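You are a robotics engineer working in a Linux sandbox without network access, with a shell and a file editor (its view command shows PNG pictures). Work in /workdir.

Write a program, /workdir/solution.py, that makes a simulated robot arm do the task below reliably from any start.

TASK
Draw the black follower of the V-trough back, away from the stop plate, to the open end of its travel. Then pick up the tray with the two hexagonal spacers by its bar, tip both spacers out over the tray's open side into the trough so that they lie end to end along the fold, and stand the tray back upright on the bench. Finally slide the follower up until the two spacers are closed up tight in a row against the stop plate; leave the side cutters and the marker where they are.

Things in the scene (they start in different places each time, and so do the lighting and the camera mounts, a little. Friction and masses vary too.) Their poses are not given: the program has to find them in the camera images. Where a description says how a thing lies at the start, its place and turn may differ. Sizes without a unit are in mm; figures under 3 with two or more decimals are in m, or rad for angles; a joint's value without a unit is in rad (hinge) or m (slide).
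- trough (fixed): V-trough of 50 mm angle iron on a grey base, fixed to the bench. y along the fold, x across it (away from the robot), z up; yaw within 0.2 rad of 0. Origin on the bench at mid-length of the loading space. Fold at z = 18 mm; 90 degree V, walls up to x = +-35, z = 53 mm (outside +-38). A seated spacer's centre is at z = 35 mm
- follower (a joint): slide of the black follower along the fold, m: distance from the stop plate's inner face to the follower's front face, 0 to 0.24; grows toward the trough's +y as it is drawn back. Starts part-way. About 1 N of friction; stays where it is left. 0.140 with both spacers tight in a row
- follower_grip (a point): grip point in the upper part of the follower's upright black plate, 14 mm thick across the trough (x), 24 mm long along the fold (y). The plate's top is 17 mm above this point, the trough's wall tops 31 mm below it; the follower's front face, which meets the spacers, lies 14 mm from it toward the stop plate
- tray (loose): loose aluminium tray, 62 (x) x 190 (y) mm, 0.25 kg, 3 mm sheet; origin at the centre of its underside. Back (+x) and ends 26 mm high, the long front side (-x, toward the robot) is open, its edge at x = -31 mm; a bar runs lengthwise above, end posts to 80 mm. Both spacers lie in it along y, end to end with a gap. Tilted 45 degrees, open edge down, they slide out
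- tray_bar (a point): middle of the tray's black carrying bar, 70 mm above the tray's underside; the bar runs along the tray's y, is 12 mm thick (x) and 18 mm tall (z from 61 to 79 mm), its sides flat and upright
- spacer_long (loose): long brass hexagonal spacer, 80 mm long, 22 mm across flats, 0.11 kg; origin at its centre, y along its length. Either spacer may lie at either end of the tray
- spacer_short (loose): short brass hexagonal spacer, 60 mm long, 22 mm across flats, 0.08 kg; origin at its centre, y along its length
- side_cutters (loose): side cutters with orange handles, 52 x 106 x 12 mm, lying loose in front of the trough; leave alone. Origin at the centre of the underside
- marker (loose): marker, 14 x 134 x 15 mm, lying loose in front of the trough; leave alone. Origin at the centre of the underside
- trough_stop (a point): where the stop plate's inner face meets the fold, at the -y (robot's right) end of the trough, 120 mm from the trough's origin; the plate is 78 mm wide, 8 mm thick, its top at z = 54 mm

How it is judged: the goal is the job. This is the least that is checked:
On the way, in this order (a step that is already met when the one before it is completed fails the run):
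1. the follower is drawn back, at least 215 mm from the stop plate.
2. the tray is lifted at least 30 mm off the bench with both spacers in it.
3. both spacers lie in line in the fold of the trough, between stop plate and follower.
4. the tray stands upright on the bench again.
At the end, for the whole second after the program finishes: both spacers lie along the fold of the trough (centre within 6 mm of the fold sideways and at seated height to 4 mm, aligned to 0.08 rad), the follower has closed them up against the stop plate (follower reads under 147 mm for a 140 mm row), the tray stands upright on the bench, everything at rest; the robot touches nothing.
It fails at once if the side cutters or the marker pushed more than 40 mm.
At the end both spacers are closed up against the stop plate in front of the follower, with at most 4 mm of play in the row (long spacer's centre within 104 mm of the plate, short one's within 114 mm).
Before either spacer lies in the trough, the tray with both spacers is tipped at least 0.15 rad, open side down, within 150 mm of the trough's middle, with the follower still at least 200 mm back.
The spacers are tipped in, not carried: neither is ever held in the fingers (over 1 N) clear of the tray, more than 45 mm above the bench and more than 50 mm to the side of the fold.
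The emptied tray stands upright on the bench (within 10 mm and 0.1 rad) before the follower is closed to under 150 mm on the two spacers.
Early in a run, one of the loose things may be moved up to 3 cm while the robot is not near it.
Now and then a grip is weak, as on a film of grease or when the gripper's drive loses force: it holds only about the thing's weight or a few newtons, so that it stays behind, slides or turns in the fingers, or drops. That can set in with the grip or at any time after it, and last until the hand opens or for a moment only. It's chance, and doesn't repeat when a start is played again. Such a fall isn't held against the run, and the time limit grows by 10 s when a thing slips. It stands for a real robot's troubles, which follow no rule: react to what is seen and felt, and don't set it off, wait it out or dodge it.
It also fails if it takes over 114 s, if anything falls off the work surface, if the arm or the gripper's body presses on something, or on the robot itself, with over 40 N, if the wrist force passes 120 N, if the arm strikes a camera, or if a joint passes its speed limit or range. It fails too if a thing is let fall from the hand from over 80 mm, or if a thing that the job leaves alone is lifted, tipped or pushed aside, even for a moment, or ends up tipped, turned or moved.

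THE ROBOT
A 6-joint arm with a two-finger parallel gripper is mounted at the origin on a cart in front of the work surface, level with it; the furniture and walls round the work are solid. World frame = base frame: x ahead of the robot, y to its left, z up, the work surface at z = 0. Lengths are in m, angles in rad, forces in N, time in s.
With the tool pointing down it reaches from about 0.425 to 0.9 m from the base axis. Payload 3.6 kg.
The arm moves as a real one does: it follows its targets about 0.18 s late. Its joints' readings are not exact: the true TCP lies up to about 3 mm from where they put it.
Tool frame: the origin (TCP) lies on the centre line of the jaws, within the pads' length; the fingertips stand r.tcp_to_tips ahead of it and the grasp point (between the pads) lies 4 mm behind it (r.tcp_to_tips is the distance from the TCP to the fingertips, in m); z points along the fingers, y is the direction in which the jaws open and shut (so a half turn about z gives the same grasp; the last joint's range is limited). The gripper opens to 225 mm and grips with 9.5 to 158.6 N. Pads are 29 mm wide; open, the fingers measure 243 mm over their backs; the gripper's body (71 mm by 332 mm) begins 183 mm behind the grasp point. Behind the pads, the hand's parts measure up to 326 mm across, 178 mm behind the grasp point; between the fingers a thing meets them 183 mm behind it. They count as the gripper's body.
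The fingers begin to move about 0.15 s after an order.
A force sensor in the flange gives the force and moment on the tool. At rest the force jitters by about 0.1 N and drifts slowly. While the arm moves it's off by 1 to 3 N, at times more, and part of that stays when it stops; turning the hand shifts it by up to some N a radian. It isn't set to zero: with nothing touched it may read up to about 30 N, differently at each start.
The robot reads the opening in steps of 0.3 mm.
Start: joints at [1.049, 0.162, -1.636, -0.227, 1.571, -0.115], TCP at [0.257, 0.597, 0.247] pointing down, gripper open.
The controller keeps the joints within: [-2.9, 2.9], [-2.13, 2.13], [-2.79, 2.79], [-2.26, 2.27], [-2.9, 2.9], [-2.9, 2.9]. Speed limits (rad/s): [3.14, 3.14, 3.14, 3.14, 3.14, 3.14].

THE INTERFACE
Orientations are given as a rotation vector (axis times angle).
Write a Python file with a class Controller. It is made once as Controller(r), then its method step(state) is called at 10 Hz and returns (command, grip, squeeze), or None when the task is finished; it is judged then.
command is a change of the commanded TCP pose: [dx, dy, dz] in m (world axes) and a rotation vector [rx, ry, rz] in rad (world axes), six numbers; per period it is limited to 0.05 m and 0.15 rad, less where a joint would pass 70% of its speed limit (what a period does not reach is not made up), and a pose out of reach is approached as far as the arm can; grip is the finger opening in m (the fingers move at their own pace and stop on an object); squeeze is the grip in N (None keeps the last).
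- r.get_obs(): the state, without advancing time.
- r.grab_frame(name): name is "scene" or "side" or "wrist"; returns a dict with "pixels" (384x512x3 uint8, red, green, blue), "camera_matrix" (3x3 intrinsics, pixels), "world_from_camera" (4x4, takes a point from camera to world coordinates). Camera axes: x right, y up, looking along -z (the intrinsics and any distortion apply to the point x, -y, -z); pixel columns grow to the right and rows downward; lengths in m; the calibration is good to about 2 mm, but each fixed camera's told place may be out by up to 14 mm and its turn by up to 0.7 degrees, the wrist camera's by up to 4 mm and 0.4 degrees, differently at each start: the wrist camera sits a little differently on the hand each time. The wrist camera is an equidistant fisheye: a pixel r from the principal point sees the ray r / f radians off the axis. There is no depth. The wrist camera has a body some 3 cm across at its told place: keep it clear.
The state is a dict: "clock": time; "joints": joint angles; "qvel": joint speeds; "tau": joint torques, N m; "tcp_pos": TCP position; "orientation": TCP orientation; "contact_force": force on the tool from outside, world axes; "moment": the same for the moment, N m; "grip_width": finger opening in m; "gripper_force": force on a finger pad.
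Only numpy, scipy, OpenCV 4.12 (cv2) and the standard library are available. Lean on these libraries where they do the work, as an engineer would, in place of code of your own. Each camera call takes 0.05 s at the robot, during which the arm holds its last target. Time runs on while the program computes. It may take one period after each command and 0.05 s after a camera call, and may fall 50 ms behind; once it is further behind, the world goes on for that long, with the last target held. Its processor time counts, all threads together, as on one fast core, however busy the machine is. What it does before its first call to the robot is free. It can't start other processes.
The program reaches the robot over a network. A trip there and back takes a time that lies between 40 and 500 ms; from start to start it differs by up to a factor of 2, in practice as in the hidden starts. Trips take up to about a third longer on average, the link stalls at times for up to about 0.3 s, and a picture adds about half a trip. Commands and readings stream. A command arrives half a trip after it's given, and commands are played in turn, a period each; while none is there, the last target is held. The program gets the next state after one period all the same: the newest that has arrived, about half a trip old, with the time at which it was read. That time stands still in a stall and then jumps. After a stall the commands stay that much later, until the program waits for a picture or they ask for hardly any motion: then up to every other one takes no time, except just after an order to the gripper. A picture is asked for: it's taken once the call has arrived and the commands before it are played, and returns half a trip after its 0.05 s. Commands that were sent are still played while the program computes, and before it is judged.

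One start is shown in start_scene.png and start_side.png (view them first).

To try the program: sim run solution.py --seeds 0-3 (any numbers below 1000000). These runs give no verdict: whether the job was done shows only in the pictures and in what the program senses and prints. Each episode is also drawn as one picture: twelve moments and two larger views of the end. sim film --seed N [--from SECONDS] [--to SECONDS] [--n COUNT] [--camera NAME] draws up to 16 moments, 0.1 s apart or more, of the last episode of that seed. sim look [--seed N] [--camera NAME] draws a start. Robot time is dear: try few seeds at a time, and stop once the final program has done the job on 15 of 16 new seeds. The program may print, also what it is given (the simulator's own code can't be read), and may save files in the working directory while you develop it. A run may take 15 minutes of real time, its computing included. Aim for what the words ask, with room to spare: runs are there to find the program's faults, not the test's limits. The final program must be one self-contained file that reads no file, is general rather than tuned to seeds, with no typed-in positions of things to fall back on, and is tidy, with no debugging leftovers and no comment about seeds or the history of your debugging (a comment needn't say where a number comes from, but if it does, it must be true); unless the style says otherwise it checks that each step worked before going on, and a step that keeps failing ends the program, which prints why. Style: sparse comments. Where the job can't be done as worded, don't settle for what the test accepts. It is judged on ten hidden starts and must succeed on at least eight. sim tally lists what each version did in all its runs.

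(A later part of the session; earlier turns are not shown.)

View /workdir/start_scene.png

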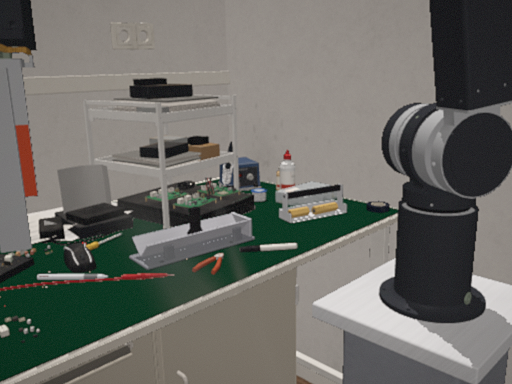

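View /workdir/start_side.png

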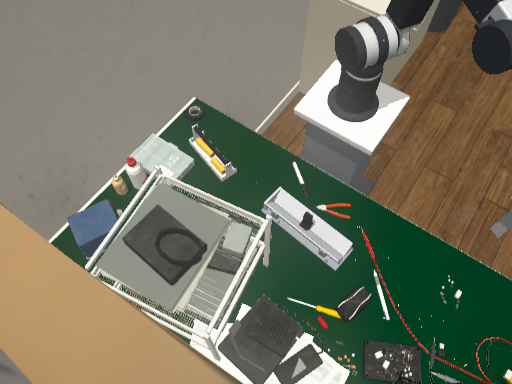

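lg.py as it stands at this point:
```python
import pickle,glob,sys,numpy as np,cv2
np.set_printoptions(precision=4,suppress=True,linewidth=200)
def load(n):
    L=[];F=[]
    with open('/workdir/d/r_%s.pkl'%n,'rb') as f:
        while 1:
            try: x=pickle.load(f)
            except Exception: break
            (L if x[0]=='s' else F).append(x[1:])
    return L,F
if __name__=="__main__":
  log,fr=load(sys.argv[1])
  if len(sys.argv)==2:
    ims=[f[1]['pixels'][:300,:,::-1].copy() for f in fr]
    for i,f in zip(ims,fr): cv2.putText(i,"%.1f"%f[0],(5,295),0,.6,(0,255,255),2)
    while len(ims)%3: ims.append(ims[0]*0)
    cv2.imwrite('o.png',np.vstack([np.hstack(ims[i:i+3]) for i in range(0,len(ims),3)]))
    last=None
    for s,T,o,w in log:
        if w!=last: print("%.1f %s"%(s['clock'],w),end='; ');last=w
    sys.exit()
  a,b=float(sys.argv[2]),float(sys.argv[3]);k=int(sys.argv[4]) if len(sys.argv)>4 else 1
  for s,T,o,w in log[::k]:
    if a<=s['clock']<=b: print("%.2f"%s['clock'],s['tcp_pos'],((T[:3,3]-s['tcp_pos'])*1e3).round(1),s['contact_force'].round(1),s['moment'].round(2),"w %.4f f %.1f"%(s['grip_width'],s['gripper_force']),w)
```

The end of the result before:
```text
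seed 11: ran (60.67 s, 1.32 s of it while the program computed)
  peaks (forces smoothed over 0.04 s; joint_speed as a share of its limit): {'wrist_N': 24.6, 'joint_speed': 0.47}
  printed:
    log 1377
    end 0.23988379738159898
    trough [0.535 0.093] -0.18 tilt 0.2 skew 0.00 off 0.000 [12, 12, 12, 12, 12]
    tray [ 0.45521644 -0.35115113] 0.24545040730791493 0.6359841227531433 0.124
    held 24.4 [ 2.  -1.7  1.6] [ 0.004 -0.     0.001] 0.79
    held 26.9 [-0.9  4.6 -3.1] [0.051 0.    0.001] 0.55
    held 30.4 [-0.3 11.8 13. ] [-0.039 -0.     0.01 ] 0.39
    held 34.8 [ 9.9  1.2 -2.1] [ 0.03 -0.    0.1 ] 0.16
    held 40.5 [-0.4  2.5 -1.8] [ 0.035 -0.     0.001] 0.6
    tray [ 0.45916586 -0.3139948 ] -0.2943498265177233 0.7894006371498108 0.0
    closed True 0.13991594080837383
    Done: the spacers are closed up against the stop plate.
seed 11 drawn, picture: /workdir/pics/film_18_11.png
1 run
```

```bash
cd /workdir; python3 lg.py 1377; echo; python3 lg.py 1377 7.5 12; python3 lg.py 1377 24.5 44 2
```

View /workdir/o.png

View /workdir/pics/film_18_11.png

```text
0.0 survey/move; 1.7 survey/look/wait; 2.1 draw_back/grip_follower/travel_to/move; 3.5 draw_back/grip_follower/set_jaws; 3.6 draw_back/grip_follower/move; 4.3 draw_back/grip_follower/set_jaws; 5.4 draw_back/move; 6.9 draw_back/feel/settle; 9.4 draw_back/feel; 12.6 draw_back/let_go/set_jaws; 13.3 draw_back/let_go/move; 13.8 load/find_tray/travel_to/move; 16.0 load/find_tray/look/wait; 16.4 load/shift_tray/move; 18.7 load/shift_tray/grip_bar/set_jaws; 19.7 load/shift_tray/move; 21.3 load/shift_tray/wait; 21.5 load/shift_tray/set_jaws; 22.3 load/move; 23.5 load/tray_in_hand/look/wait; 23.9 load/grip_bar/set_jaws; 25.4 load/move; 26.1 load/tray_in_hand/look/wait; 26.5 load/move; 29.6 load/tray_in_hand/look/wait; 29.9 load/move; 34.0 load/tray_in_hand/look/wait; 34.4 load/move; 39.7 load/tray_in_hand/look/wait; 40.1 load/move; 41.0 load/feel/settle; 41.5 load/feel; 43.1 load/let_go/set_jaws; 43.9 load/let_go/move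; 44.5 load/find_tray/travel_to/move; 45.8 load/find_tray/look/wait; 46.2 close_up/grip_follower/travel_to/move; 49.1 close_up/grip_follower/set_jaws; 49.2 close_up/grip_follower/move; 49.9 close_up/grip_follower/set_jaws; 50.9 close_up/move; 53.6 close_up/feel/settle; 54.1 close_up/feel; 56.5 close_up/let_go/set_jaws; 57.2 close_up/let_go/move; 57.7 close_up/travel_to/move; 58.3 close_up/look/wait; 58.7 ; 
7.53 [0.5561 0.2114 0.0803] [-0.9  5.7 -0.3] [-1.1  5.  -7.5] [-1.   -3.24  0.14] w 0.0238 f 10.0 draw_back/feel/settle
7.62 [0.5562 0.2116 0.0803] [-1.   5.5 -0.3] [-1.4  4.7 -7.3] [-1.02 -3.2   0.16] w 0.0238 f 10.0 draw_back/feel/settle
7.72 [0.5562 0.2117 0.0803] [-1.   5.5 -0.3] [-1.4  4.7 -7.4] [-1.01 -3.22  0.16] w 0.0238 f 10.0 draw_back/feel/settle
7.83 [0.5562 0.2117 0.0803] [-1.   5.4 -0.3] [-1.3  4.8 -7.4] [-1.02 -3.19  0.14] w 0.0238 f 10.0 draw_back/feel/settle
7.92 [0.5562 0.2118 0.0803] [-1.   5.4 -0.3] [-1.3  4.9 -7.5] [-1.02 -3.17  0.16] w 0.0238 f 10.0 draw_back/feel/settle
8.02 [0.5562 0.2118 0.0803] [-1.   5.4 -0.3] [-1.5  5.  -7.2] [-0.98 -3.14  0.15] w 0.0238 f 10.0 draw_back/feel/settle
8.12 [0.5562 0.2117 0.0802] [-1.   5.4 -0.2] [-1.6  4.9 -7.1] [-0.98 -3.15  0.13] w 0.0238 f 10.0 draw_back/feel/settle
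8.22 [0.5562 0.2118 0.0803] [-1.   5.4 -0.3] [-1.4  4.9 -7.2] [-0.99 -3.14  0.15] w 0.0238 f 10.0 draw_back/feel/settle
8.32 [0.5562 0.2118 0.0803] [-1.   5.4 -0.3] [-1.3  4.9 -7.4] [-1.01 -3.14  0.15] w 0.0238 f 10.0 draw_back/feel/settle
8.43 [0.5562 0.2118 0.0803] [-1.   5.4 -0.3] [-1.4  5.2 -7.2] [-1.02 -3.14  0.14] w 0.0238 f 10.0 draw_back/feel/settle
8.52 [0.5562 0.2118 0.0803] [-1.   5.4 -0.3] [-1.6  4.7 -7.2] [-1.   -3.16  0.16] w 0.0238 f 10.0 draw_back/feel/settle
8.62 [0.5562 0.2118 0.0803] [-1.   5.4 -0.3] [-1.3  4.8 -7.3] [-1.01 -3.16  0.14] w 0.0238 f 10.0 draw_back/feel/settle
8.73 [0.5562 0.2117 0.0803] [-1.   5.4 -0.3] [-1.5  5.  -7.3] [-0.99 -3.16  0.15] w 0.0238 f 10.0 draw_back/feel/settle
8.82 [0.5562 0.2117 0.0803] [-1.   5.4 -0.3] [-1.4  5.1 -7.4] [-0.99 -3.16  0.13] w 0.0238 f 10.0 draw_back/feel/settle
8.93 [0.5562 0.2118 0.0803] [-1.   5.4 -0.3] [-1.4  5.  -7.3] [-1.   -3.16  0.14] w 0.0238 f 10.0 draw_back/feel/settle
9.03 [0.5562 0.2118 0.0803] [-1.   5.4 -0.3] [-1.4  4.9 -7.2] [-1.   -3.16  0.14] w 0.0238 f 10.0 draw_back/feel/settle
9.11 [0.5562 0.2118 0.0803] [-1.   5.4 -0.3] [-1.4  4.9 -7.3] [-1.   -3.16  0.14] w 0.0238 f 10.0 draw_back/feel/settle
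9.22 [0.5562 0.2118 0.0803] [-1.   5.4 -0.3] [-1.4  4.9 -7.4] [-0.99 -3.15  0.14] w 0.0238 f 10.0 draw_back/feel/settle
9.33 [0.5562 0.2118 0.0803] [-1.   5.4 -0.3] [-1.4  4.9 -7.3] [-1.   -3.14  0.13] w 0.0238 f 10.0 draw_back/feel/settle
9.43 [0.5562 0.2118 0.0803] [-1.   5.4 -0.3] [-1.5  5.  -7.3] [-1.   -3.15  0.13] w 0.0238 f 10.0 draw_back/feel
9.53 [0.5562 0.2118 0.0803] [-1.   5.4 -0.3] [-1.5  4.9 -7.3] [-1.   -3.15  0.14] w 0.0238 f 10.0 draw_back/feel
9.62 [0.5562 0.2118 0.0803] [-1.   5.4 -0.3] [-1.4  4.8 -7.3] [-1.   -3.14  0.13] w 0.0238 f 10.0 draw_back/feel
9.72 [0.5562 0.2118 0.0803] [-0.9  6.  -0.3] [-1.4  4.8 -7.2] [-0.99 -3.15  0.15] w 0.0238 f 10.0 draw_back/feel
9.82 [0.5562 0.2117 0.0803] [-0.8  6.6 -0.3] [-1.6  5.  -7.3] [-0.99 -3.14  0.13] w 0.0238 f 10.0 draw_back/feel
9.93 [0.5562 0.2117 0.0803] [-0.7  7.2 -0.3] [-1.7  4.9 -7.2] [-1.01 -3.16  0.15] w 0.0238 f 10.0 draw_back/feel
10.02 [0.5562 0.2118 0.0803] [-0.6  7.7 -0.3] [-1.4  4.8 -7.3] [-0.98 -3.16  0.14] w 0.0238 f 10.0 draw_back/feel
10.13 [0.5562 0.2117 0.0803] [-0.5  8.3 -0.3] [-1.2  4.9 -7.4] [-1.   -3.15  0.14] w 0.0238 f 10.0 draw_back/feel
10.22 [0.5563 0.212  0.0803] [-0.4  8.7 -0.3] [-1.2  4.5 -7.1] [-1.02 -3.11  0.08] w 0.0238 f 10.0 draw_back/feel
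10.32 [0.5564 0.2126 0.0803] [-0.5  8.6 -0.3] [-1.2  5.  -7.3] [-1.02 -3.18  0.13] w 0.0238 f 10.0 draw_back/feel
10.42 [0.5565 0.2132 0.0803] [-0.5  8.6 -0.3] [-1.2  5.3 -7.6] [-1.04 -3.28  0.16] w 0.0238 f 10.0 draw_back/feel
10.53 [0.5566 0.2139 0.0803] [-0.5  8.5 -0.3] [-0.2  5.4 -8.1] [-1.08 -3.41  0.14] w 0.0238 f 10.0 draw_back/feel
10.62 [0.5567 0.2144 0.0803] [-0.5  8.6 -0.3] [-1.4  4.9 -7.2] [-1.02 -3.13  0.14] w 0.0238 f 10.0 draw_back/feel
10.72 [0.5568 0.2149 0.0803] [-0.5  8.6 -0.3] [-1.5  4.8 -7.7] [-1.02 -3.17  0.14] w 0.0238 f 10.0 draw_back/feel
10.82 [0.5569 0.2155 0.0803] [-0.5  8.6 -0.3] [-1.4  5.1 -7.2] [-1.02 -3.17  0.15] w 0.0238 f 10.0 draw_back/feel
10.92 [0.557  0.216  0.0803] [-0.5  8.7 -0.3] [-1.4  4.8 -7.8] [-1.03 -3.17  0.14] w 0.0238 f 10.0 draw_back/feel
11.03 [0.5571 0.2167 0.0803] [-0.5  8.6 -0.3] [-1.2  5.  -7.5] [-1.02 -3.17  0.15] w 0.0238 f 10.0 draw_back/feel
11.12 [0.5572 0.2172 0.0803] [-0.5  8.7 -0.3] [-1.4  4.9 -7.5] [-1.03 -3.19  0.14] w 0.0238 f 10.0 draw_back/feel
11.22 [0.5574 0.2178 0.0803] [-0.5  8.7 -0.3] [-1.4  4.8 -7.1] [-1.01 -3.18  0.14] w 0.0238 f 10.0 draw_back/feel
11.32 [0.5575 0.2184 0.0803] [-0.5  8.6 -0.3] [-1.1  5.  -7.4] [-1.02 -3.15  0.13] w 0.0238 f 10.0 draw_back/feel
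11.41 [0.5576 0.2189 0.0803] [-0.5  8.7 -0.3] [-1.4  5.  -7.4] [-1.01 -3.18  0.15] w 0.0238 f 10.0 draw_back/feel
11.53 [0.5577 0.2196 0.0803] [-0.5  8.6 -0.3] [-1.4  4.9 -7.4] [-1.01 -3.17  0.16] w 0.0238 f 10.0 draw_back/feel
11.62 [0.5578 0.2201 0.0803] [-0.5  8.7 -0.3] [-1.2  5.  -7.4] [-1.02 -3.17  0.14] w 0.0238 f 10.0 draw_back/feel
11.73 [0.5579 0.2207 0.0803] [-0.6  8.6 -0.3] [-1.1  5.  -7.4] [-1.02 -3.18  0.14] w 0.0238 f 10.0 draw_back/feel
11.82 [0.558  0.2212 0.0803] [-0.5  8.7 -0.3] [-1.1  4.9 -7.3] [-1.03 -3.19  0.14] w 0.0238 f 10.0 draw_back/feel
11.93 [0.5582 0.2218 0.0803] [-0.6  8.7 -0.3] [-1.5  5.2 -7.4] [-1.01 -3.17  0.15] w 0.0238 f 10.0 draw_back/feel
24.58 [ 0.4528 -0.3192  0.0655] [-0.1 -0.3 -0.5] [-9.  11.6 -8.2] [ 3.14 -0.9   0.09] w 0.0501 f 0.0 load/grip_bar/set_jaws
24.79 [ 0.4528 -0.3192  0.0655] [-0.1 -0.2 -0.5] [-9.  11.6 -8. ] [ 3.13 -0.89  0.09] w 0.0501 f 0.0 load/grip_bar/set_jaws
24.98 [ 0.4528 -0.3192  0.0656] [-0.2 -0.2 -0.5] [-8.6 11.6 -8.5] [ 3.16 -0.96  0.16] w 0.0310 f 0.0 load/grip_bar/set_jaws
25.18 [ 0.4528 -0.3192  0.0656] [-0.2 -0.2 -0.6] [-8.8 11.9 -8.3] [ 3.28 -0.67 -0.03] w 0.0116 f 60.0 load/grip_bar/set_jaws
25.38 [ 0.4528 -0.3192  0.0656] [-0.2 -0.2  1.6] [-9.5 12.1 -8. ] [ 3.26 -0.64 -0.08] w 0.0116 f 60.0 load/move
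25.57 [ 0.4528 -0.3192  0.0656] [-0.2 -0.2 12.5] [-9.4 12.2 -8. ] [ 3.26 -0.62 -0.06] w 0.0116 f 60.0 load/move
25.78 [ 0.4526 -0.3193  0.0656] [ 0.  -0.1 27.8] [-7.6 11.9 -5.7] [ 2.65 -0.82  0.41] w 0.0116 f 60.0 load/move
25.98 [ 0.4508 -0.3192  0.0676] [ 1.8 -0.2 32.4] [-11.3  11.3 -14.9] [ 4.72 -1.2  -0.2 ] w 0.0116 f 60.0 load/move
26.18 [ 0.4523 -0.3194  0.0831] [ 0.3 -0.  16.9] [ -7.8  11.4 -13.1] [ 4.44 -1.29  0.07] w 0.0116 f 60.0 load/tray_in_hand/look/wait
26.38 [ 0.4529 -0.3195  0.096 ] [-0.3  0.1  4. ] [ -8.9  10.4 -12.6] [ 4.38 -1.26  0.08] w 0.0116 f 60.0 load/tray_in_hand/look/wait
27.04 [ 0.4528 -0.3192  0.1005] [-0.1 -0.3  7.3] [ -8.6  11.3 -13.1] [ 4.47 -1.3   0.08] w 0.0116 f 60.0 load/move
27.24 [ 0.4528 -0.3192  0.1006] [-0.2 -0.2 22.7] [ -8.6  11.3 -13.6] [ 4.51 -1.32  0.07] w 0.0116 f 60.0 load/move
27.43 [ 0.4527 -0.3192  0.1034] [-0.  -0.3 27.6] [ -8.5  11.7 -14.2] [ 4.54 -1.33  0.08] w 0.0116 f 60.0 load/move
27.64 [ 0.4529 -0.3192  0.1154] [ 0.  18.2 15.7] [ -9.1  10.1 -12.5] [ 4.41 -1.27  0.05] w 0.0116 f 60.0 load/move
27.84 [ 0.453  -0.3192  0.1268] [ 0.6 61.1  4.2] [ -9.2  10.8 -11.9] [ 4.36 -1.25  0.07] w 0.0116 f 60.0 load/move
28.04 [ 0.453  -0.3129  0.131 ] [  1.4 103.8   0. ] [ -9.4   9.9 -12.5] [ 4.32 -1.28  0.15] w 0.0116 f 60.0 load/move
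28.24 [ 0.4539 -0.286   0.1312] [  1.3 125.9  -0.2] [ -9.2   8.8 -13. ] [ 4.34 -1.23  0.16] w 0.0116 f 60.0 load/move
28.42 [ 0.4551 -0.2471  0.131 ] [  0.9 136.1   0. ] [ -8.7  11.1 -13.3] [ 4.49 -1.12  0.08] w 0.0116 f 60.0 load/move
28.64 [ 0.4561 -0.1926  0.1309] [  0.7 130.7   0.1] [ -8.8  12.3 -13.7] [ 4.56 -0.99  0.09] w 0.0116 f 60.0 load/move
28.84 [ 0.4569 -0.1436  0.1318] [  0.6 130.7  -0.7] [ -9.3  11.  -12.7] [ 4.68 -0.87  0.03] w 0.0116 f 60.0 load/move
29.04 [ 0.4587 -0.0944  0.1346] [ -0.4 130.6  -3.6] [ -9.3  12.3 -13.5] [ 4.58 -0.74  0.06] w 0.0116 f 60.0 load/move
29.24 [ 0.4594 -0.0453  0.1349] [ -0.3 124.4  -3.9] [ -8.1  10.9 -12.7] [ 4.6  -0.62  0.07] w 0.0116 f 60.0 load/move
29.44 [0.4601 0.0038 0.1351] [-0.8 93.8 -4.1] [ -7.8  12.1 -13.8] [ 4.63 -0.48  0.07] w 0.0116 f 60.0 load/move
29.64 [0.4607 0.0517 0.1353] [-1.4 45.8 -4.2] [ -9.1  14.1 -13.7] [ 4.72 -0.38  0.06] w 0.0116 f 60.0 load/tray_in_hand/look/wait
29.84 [0.4608 0.0854 0.1353] [-1.5 12.2 -4.3] [ -8.8  14.  -11.2] [ 4.72 -0.3   0.04] w 0.0116 f 60.0 load/tray_in_hand/look/wait
30.47 [0.4596 0.0977 0.1316] [ 9.7 -1.9 -0.5] [ -9.4  11.4 -12.3] [ 4.64 -0.3   0.06] w 0.0116 f 60.0 load/move
30.68 [0.4595 0.0977 0.1316] [33.  -6.2 -0.1] [ -9.5  11.4 -12.3] [ 4.65 -0.28  0.02] w 0.0116 f 60.0 load/move
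30.88 [0.4622 0.0991 0.1311] [ 56.9 -12.4   0.7] [-10.7  12.4 -12.1] [ 4.68 -0.18 -0.09] w 0.0116 f 60.0 load/move
31.07 [0.4774 0.096  0.1313] [ 68.3 -14.    0.8] [-10.7  12.2 -12.6] [ 4.68 -0.21 -0.07] w 0.0116 f 60.0 load/move
31.25 [0.4993 0.0912 0.1319] [ 63.  -12.3   0.4] [-10.1  11.4 -12.9] [ 4.67 -0.29  0.05] w 0.0116 f 60.0 load/move
31.48 [0.5296 0.0856 0.1324] [35.5 -7.1 -0.2] [ -9.3  10.9 -12.9] [ 4.68 -0.32  0.1 ] w 0.0116 f 60.0 load/move
31.68 [0.5523 0.0811 0.1327] [10.3 -2.2 -1.5] [ -9.   11.5 -12.9] [ 4.66 -0.38  0.21] w 0.0116 f 60.0 load/move
31.88 [0.5634 0.0789 0.1328] [-4.8  0.7 -3.3] [ -8.4  11.9 -12.5] [ 4.64 -0.43  0.32] w 0.0116 f 60.0 load/move
32.07 [0.5657 0.0781 0.1329] [-11.1   2.2  -4.5] [ -8.5  12.9 -11. ] [ 4.5  -0.37  0.29] w 0.0116 f 60.0 load/move
32.26 [0.5622 0.0776 0.1295] [-11.7   3.5  -0.8] [ -9.4  10.9 -12.5] [ 4.72 -0.19  0.11] w 0.0116 f 60.0 load/move
32.48 [0.5578 0.0795 0.1291] [-11.4   2.3  -0.2] [-10.4  12.1 -12.6] [ 4.65 -0.08  0.15] w 0.0116 f 60.0 load/move
32.66 [0.5541 0.0807 0.1292] [-11.8   1.9  -0.3] [ -9.7  11.  -10.9] [4.18 0.17 0.07] w 0.0116 f 60.0 load/move
32.87 [0.5497 0.0816 0.1293] [-11.5   1.7  -0.8] [-10.2  12.2 -11.1] [4.21 0.29 0.1 ] w 0.0116 f 60.0 load/move
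33.08 [0.5453 0.0823 0.1295] [-11.3   1.7  -1.3] [-11.  11. -11.] [4.21 0.44 0.1 ] w 0.0116 f 60.0 load/move
33.28 [0.541  0.0831 0.1293] [-11.    1.7  -2.1] [-10.5  11.8 -11.4] [4.25 0.57 0.11] w 0.0116 f 60.0 load/move
33.46 [0.5375 0.0837 0.129 ] [-11.4   1.7  -2.9] [-11.2  12.7 -11.4] [4.26 0.66 0.12] w 0.0116 f 60.0 load/move
33.67 [0.533  0.0845 0.1284] [-10.5   1.6  -3.2] [-10.9  12.  -11.3] [4.3  0.81 0.12] w 0.0116 f 60.0 load/move
33.88 [0.529  0.0852 0.1274] [-7.9  1.1 -2.6] [-11.1  11.7 -11.2] [4.31 0.9  0.14] w 0.0116 f 60.0 load/move
34.08 [0.5256 0.0864 0.1264] [-4.5 -0.1 -1.6] [-11.9  11.  -12.1] [4.35 1.08 0.11] w 0.0116 f 60.0 load/tray_in_hand/look/wait
34.27 [0.524  0.0876 0.1263] [-2.9 -1.3 -1.6] [-11.9  11.6 -11.7] [4.33 1.11 0.16] w 0.0116 f 60.0 load/tray_in_hand/look/wait
34.98 [0.5216 0.0869 0.1264] [ 2.8 -1.1 -0.7] [-11.5  12.4 -11.7] [4.35 1.17 0.15] w 0.0116 f 60.0 load/move
35.17 [0.5215 0.0868 0.126 ] [10.6 -2.4  1.6] [-11.7  12.5 -11.7] [4.33 1.11 0.19] w 0.0116 f 60.0 load/move
35.38 [0.5213 0.0864 0.1257] [19.7 -3.7  3.1] [-11.8  13.3 -11.7] [4.31 1.05 0.28] w 0.0116 f 60.0 load/move
35.58 [0.5227 0.0835 0.1251] [27.4 -2.4  3.6] [-13.   13.1 -13.1] [4.41 1.03 0.05] w 0.0116 f 60.0 load/move
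35.77 [0.5323 0.0836 0.1271] [26.7 -4.1  2.7] [-11.3  12.1 -10.4] [4.33 0.74 0.23] w 0.0116 f 60.0 load/move
35.98 [0.5421 0.0823 0.1279] [22.4 -3.7  4.1] [-10.8  11.8 -11.1] [4.22 0.49 0.12] w 0.0116 f 60.0 load/move
36.17 [0.5508 0.0808 0.1277] [ 9.6 -1.5  4.6] [-11.5  11.3 -10.8] [4.22 0.21 0.08] w 0.0116 f 60.0 load/move
36.37 [0.5585 0.0794 0.1295] [-24.7   4.6   2.5] [ -8.6  11.8 -11.2] [ 4.15 -0.1   0.17] w 0.0116 f 60.0 load/move
36.58 [0.5622 0.079  0.1315] [-71.   12.7  -0.1] [ -7.9  11.8 -10.7] [ 4.08 -0.34  0.28] w 0.0116 f 60.0 load/move
36.77 [0.5532 0.0801 0.1312] [-88.6  16.4  -0.1] [ -5.9  10.  -10.5] [ 4.01 -0.52  0.47] w 0.0116 f 60.0 load/move
36.98 [0.5186 0.0856 0.1315] [-59.4   5.8  -0.4] [ -9.2  13.  -11.9] [ 4.07 -0.34  0.12] w 0.0116 f 60.0 load/move
37.17 [0.482  0.0919 0.1313] [-23.3 -31.1  -0.2] [-10.3  11.4 -10.1] [ 4.12 -0.17 -0.17] w 0.0116 f 60.0 load/move
37.37 [0.4638 0.0953 0.1313] [ -5.9 -83.6  -0.3] [-10.2  12.8 -10.1] [ 4.2  -0.14 -0.19] w 0.0116 f 60.0 load/move
37.58 [0.4578 0.0832 0.1305] [  -0.6 -120.5    0.5] [-10.   13.7 -10.5] [ 4.3  -0.21 -0.1 ] w 0.0116 f 60.0 load/move
37.78 [0.4577 0.0444 0.1308] [  -1.3 -130.8    0.3] [ -8.7  12.  -10.5] [ 4.13 -0.37  0.04] w 0.0116 f 60.0 load/move
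37.98 [ 0.4574 -0.0003  0.1306] [  -1.8 -135.1    0.4] [ -9.4  12.5 -10.5] [ 4.07 -0.47  0.07] w 0.0116 f 60.0 load/move
38.17 [ 0.4568 -0.049   0.1304] [  -2.  -135.5    0.6] [ -9.3  11.4 -13.2] [ 4.06 -0.59  0.1 ] w 0.0116 f 60.0 load/move
38.37 [ 0.4563 -0.0959  0.1302] [  -2.3 -137.7    0.9] [ -7.6  12.  -11.5] [ 4.03 -0.68  0.08] w 0.0116 f 60.0 load/move
38.57 [ 0.4558 -0.1447  0.1299] [  -2.5 -137.9    1.2] [ -8.4  12.9 -10.8] [ 4.01 -0.77  0.06] w 0.0116 f 60.0 load/move
38.77 [ 0.4557 -0.1956  0.1312] [  -3.  -117.7   -0.1] [ -9.6  12.7 -11.4] [ 4.07 -0.86  0.04] w 0.0116 f 60.0 load/move
38.97 [ 0.4562 -0.2425  0.1331] [ -3.6 -76.9  -5.4] [ -8.2  11.  -11.2] [ 3.95 -0.95  0.07] w 0.0116 f 60.0 load/move
39.17 [ 0.4554 -0.2882  0.1336] [ -2.8 -31.3 -22.8] [ -7.6  10.7 -10.1] [ 3.81 -1.06  0.16] w 0.0116 f 60.0 load/move
39.38 [ 0.4545 -0.3116  0.1335] [ -1.9  -7.8 -46.3] [-8.5 10.4 -9.5] [ 3.68 -1.07  0.12] w 0.0116 f 60.0 load/move
39.58 [ 0.4538 -0.3175  0.1242] [ -1.2  -2.  -47.2] [-8.6 11.5 -9.6] [ 3.79 -1.07  0.09] w 0.0116 f 60.0 load/move
39.77 [ 0.4534 -0.3183  0.104 ] [ -0.7  -1.2 -27. ] [ -8.6  11.4 -10.6] [ 3.97 -1.12  0.06] w 0.0116 f 60.0 load/tray_in_hand/look/wait
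39.97 [ 0.4532 -0.3184  0.0867] [-0.5 -1.1 -9.7] [ -8.7  12.  -10.7] [ 4.03 -1.16  0.07] w 0.0116 f 60.0 load/tray_in_hand/look/wait
40.63 [ 0.4528 -0.3192  0.0776] [-0.2 -0.2 -3.3] [ -8.4  11.9 -10.5] [ 3.93 -1.13  0.09] w 0.0116 f 60.0 load/move
40.83 [ 0.4528 -0.3192  0.0776] [-0.2 -0.2 -7.6] [ -8.7  11.6 -10.3] [ 3.9  -1.14  0.07] w 0.0116 f 60.0 load/move
41.03 [ 0.4532 -0.3193  0.0767] [-0.5 -0.2 -7.7] [ -8.7  11.7 -10.1] [ 3.91 -1.14  0.08] w 0.0116 f 60.0 load/feel/settle
41.23 [ 0.4527 -0.3192  0.0728] [-0.  -0.2 -3.8] [ -8.9  11.5 -10.6] [ 3.92 -1.13  0.09] w 0.0116 f 60.0 load/feel/settle
41.42 [ 0.4528 -0.3192  0.0702] [-0.1 -0.3 -1.2] [ -8.7  11.4 -10.6] [ 3.96 -1.14  0.07] w 0.0116 f 60.0 load/feel/settle
41.63 [ 0.4528 -0.3192  0.0696] [-0.2 -0.2 -0.6] [ -8.8  11.3 -10.4] [ 3.92 -1.12  0.07] w 0.0116 f 60.0 load/feel
41.83 [ 0.4528 -0.3192  0.0696] [-0.2 -0.2 -1.2] [ -8.8  11.2 -10.3] [ 3.93 -1.13  0.07] w 0.0116 f 60.0 load/feel
42.03 [ 0.4528 -0.3192  0.0696] [-0.2 -0.2 -2.3] [ -8.7  11.5 -10.5] [ 3.91 -1.12  0.08] w 0.0116 f 60.0 load/feel
42.23 [ 0.4528 -0.3192  0.0696] [-0.2 -0.2 -3.5] [-9.  11.4 -9.3] [ 3.8  -1.06  0.03] w 0.0116 f 60.0 load/feel
42.44 [ 0.4531 -0.3193  0.0686] [-0.4 -0.2 -3.7] [ -8.4  11.3 -10.4] [ 3.92 -1.13  0.06] w 0.0116 f 60.0 load/feel
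42.63 [ 0.4526 -0.3192  0.0673] [ 0.  -0.2 -3.5] [ -8.9  11.1 -10.5] [ 3.93 -1.11  0.07] w 0.0116 f 60.0 load/feel
42.83 [ 0.4527 -0.3192  0.0662] [-0.1 -0.2 -3.6] [ -8.5  11.6 -10.1] [ 3.83 -1.09  0.06] w 0.0116 f 60.0 load/feel
43.02 [ 0.4531 -0.3195  0.0658] [-0.4  0.1  0. ] [-9.5 12.5 -4.3] [ 2.72 -0.37 -0.18] w 0.0116 f 60.0 load/feel
43.23 [ 0.4536 -0.3201  0.0656] [-0.9  0.6  0.1] [-9.9 13.7  1.9] [ 1.28  0.51 -0.47] w 0.0116 f 60.0 load/let_go/set_jaws
43.42 [ 0.4539 -0.3204  0.0656] [-1.3  1.   0.2] [-10.8  12.9   4.3] [ 0.59  0.89 -0.61] w 0.0116 f 60.0 load/let_go/set_jaws
43.63 [ 0.4534 -0.3203  0.0652] [-0.7  0.9  0.6] [-8.9 10.8 -7.9] [ 3.15 -0.88  0.04] w 0.0172 f 0.0 load/let_go/set_jaws
43.83 [ 0.4526 -0.3198  0.0655] [0.  0.4 0.3] [-9.1 11.5 -7.4] [ 3.13 -0.86 -0.01] w 0.0429 f 0.0 load/let_go/set_jaws
```

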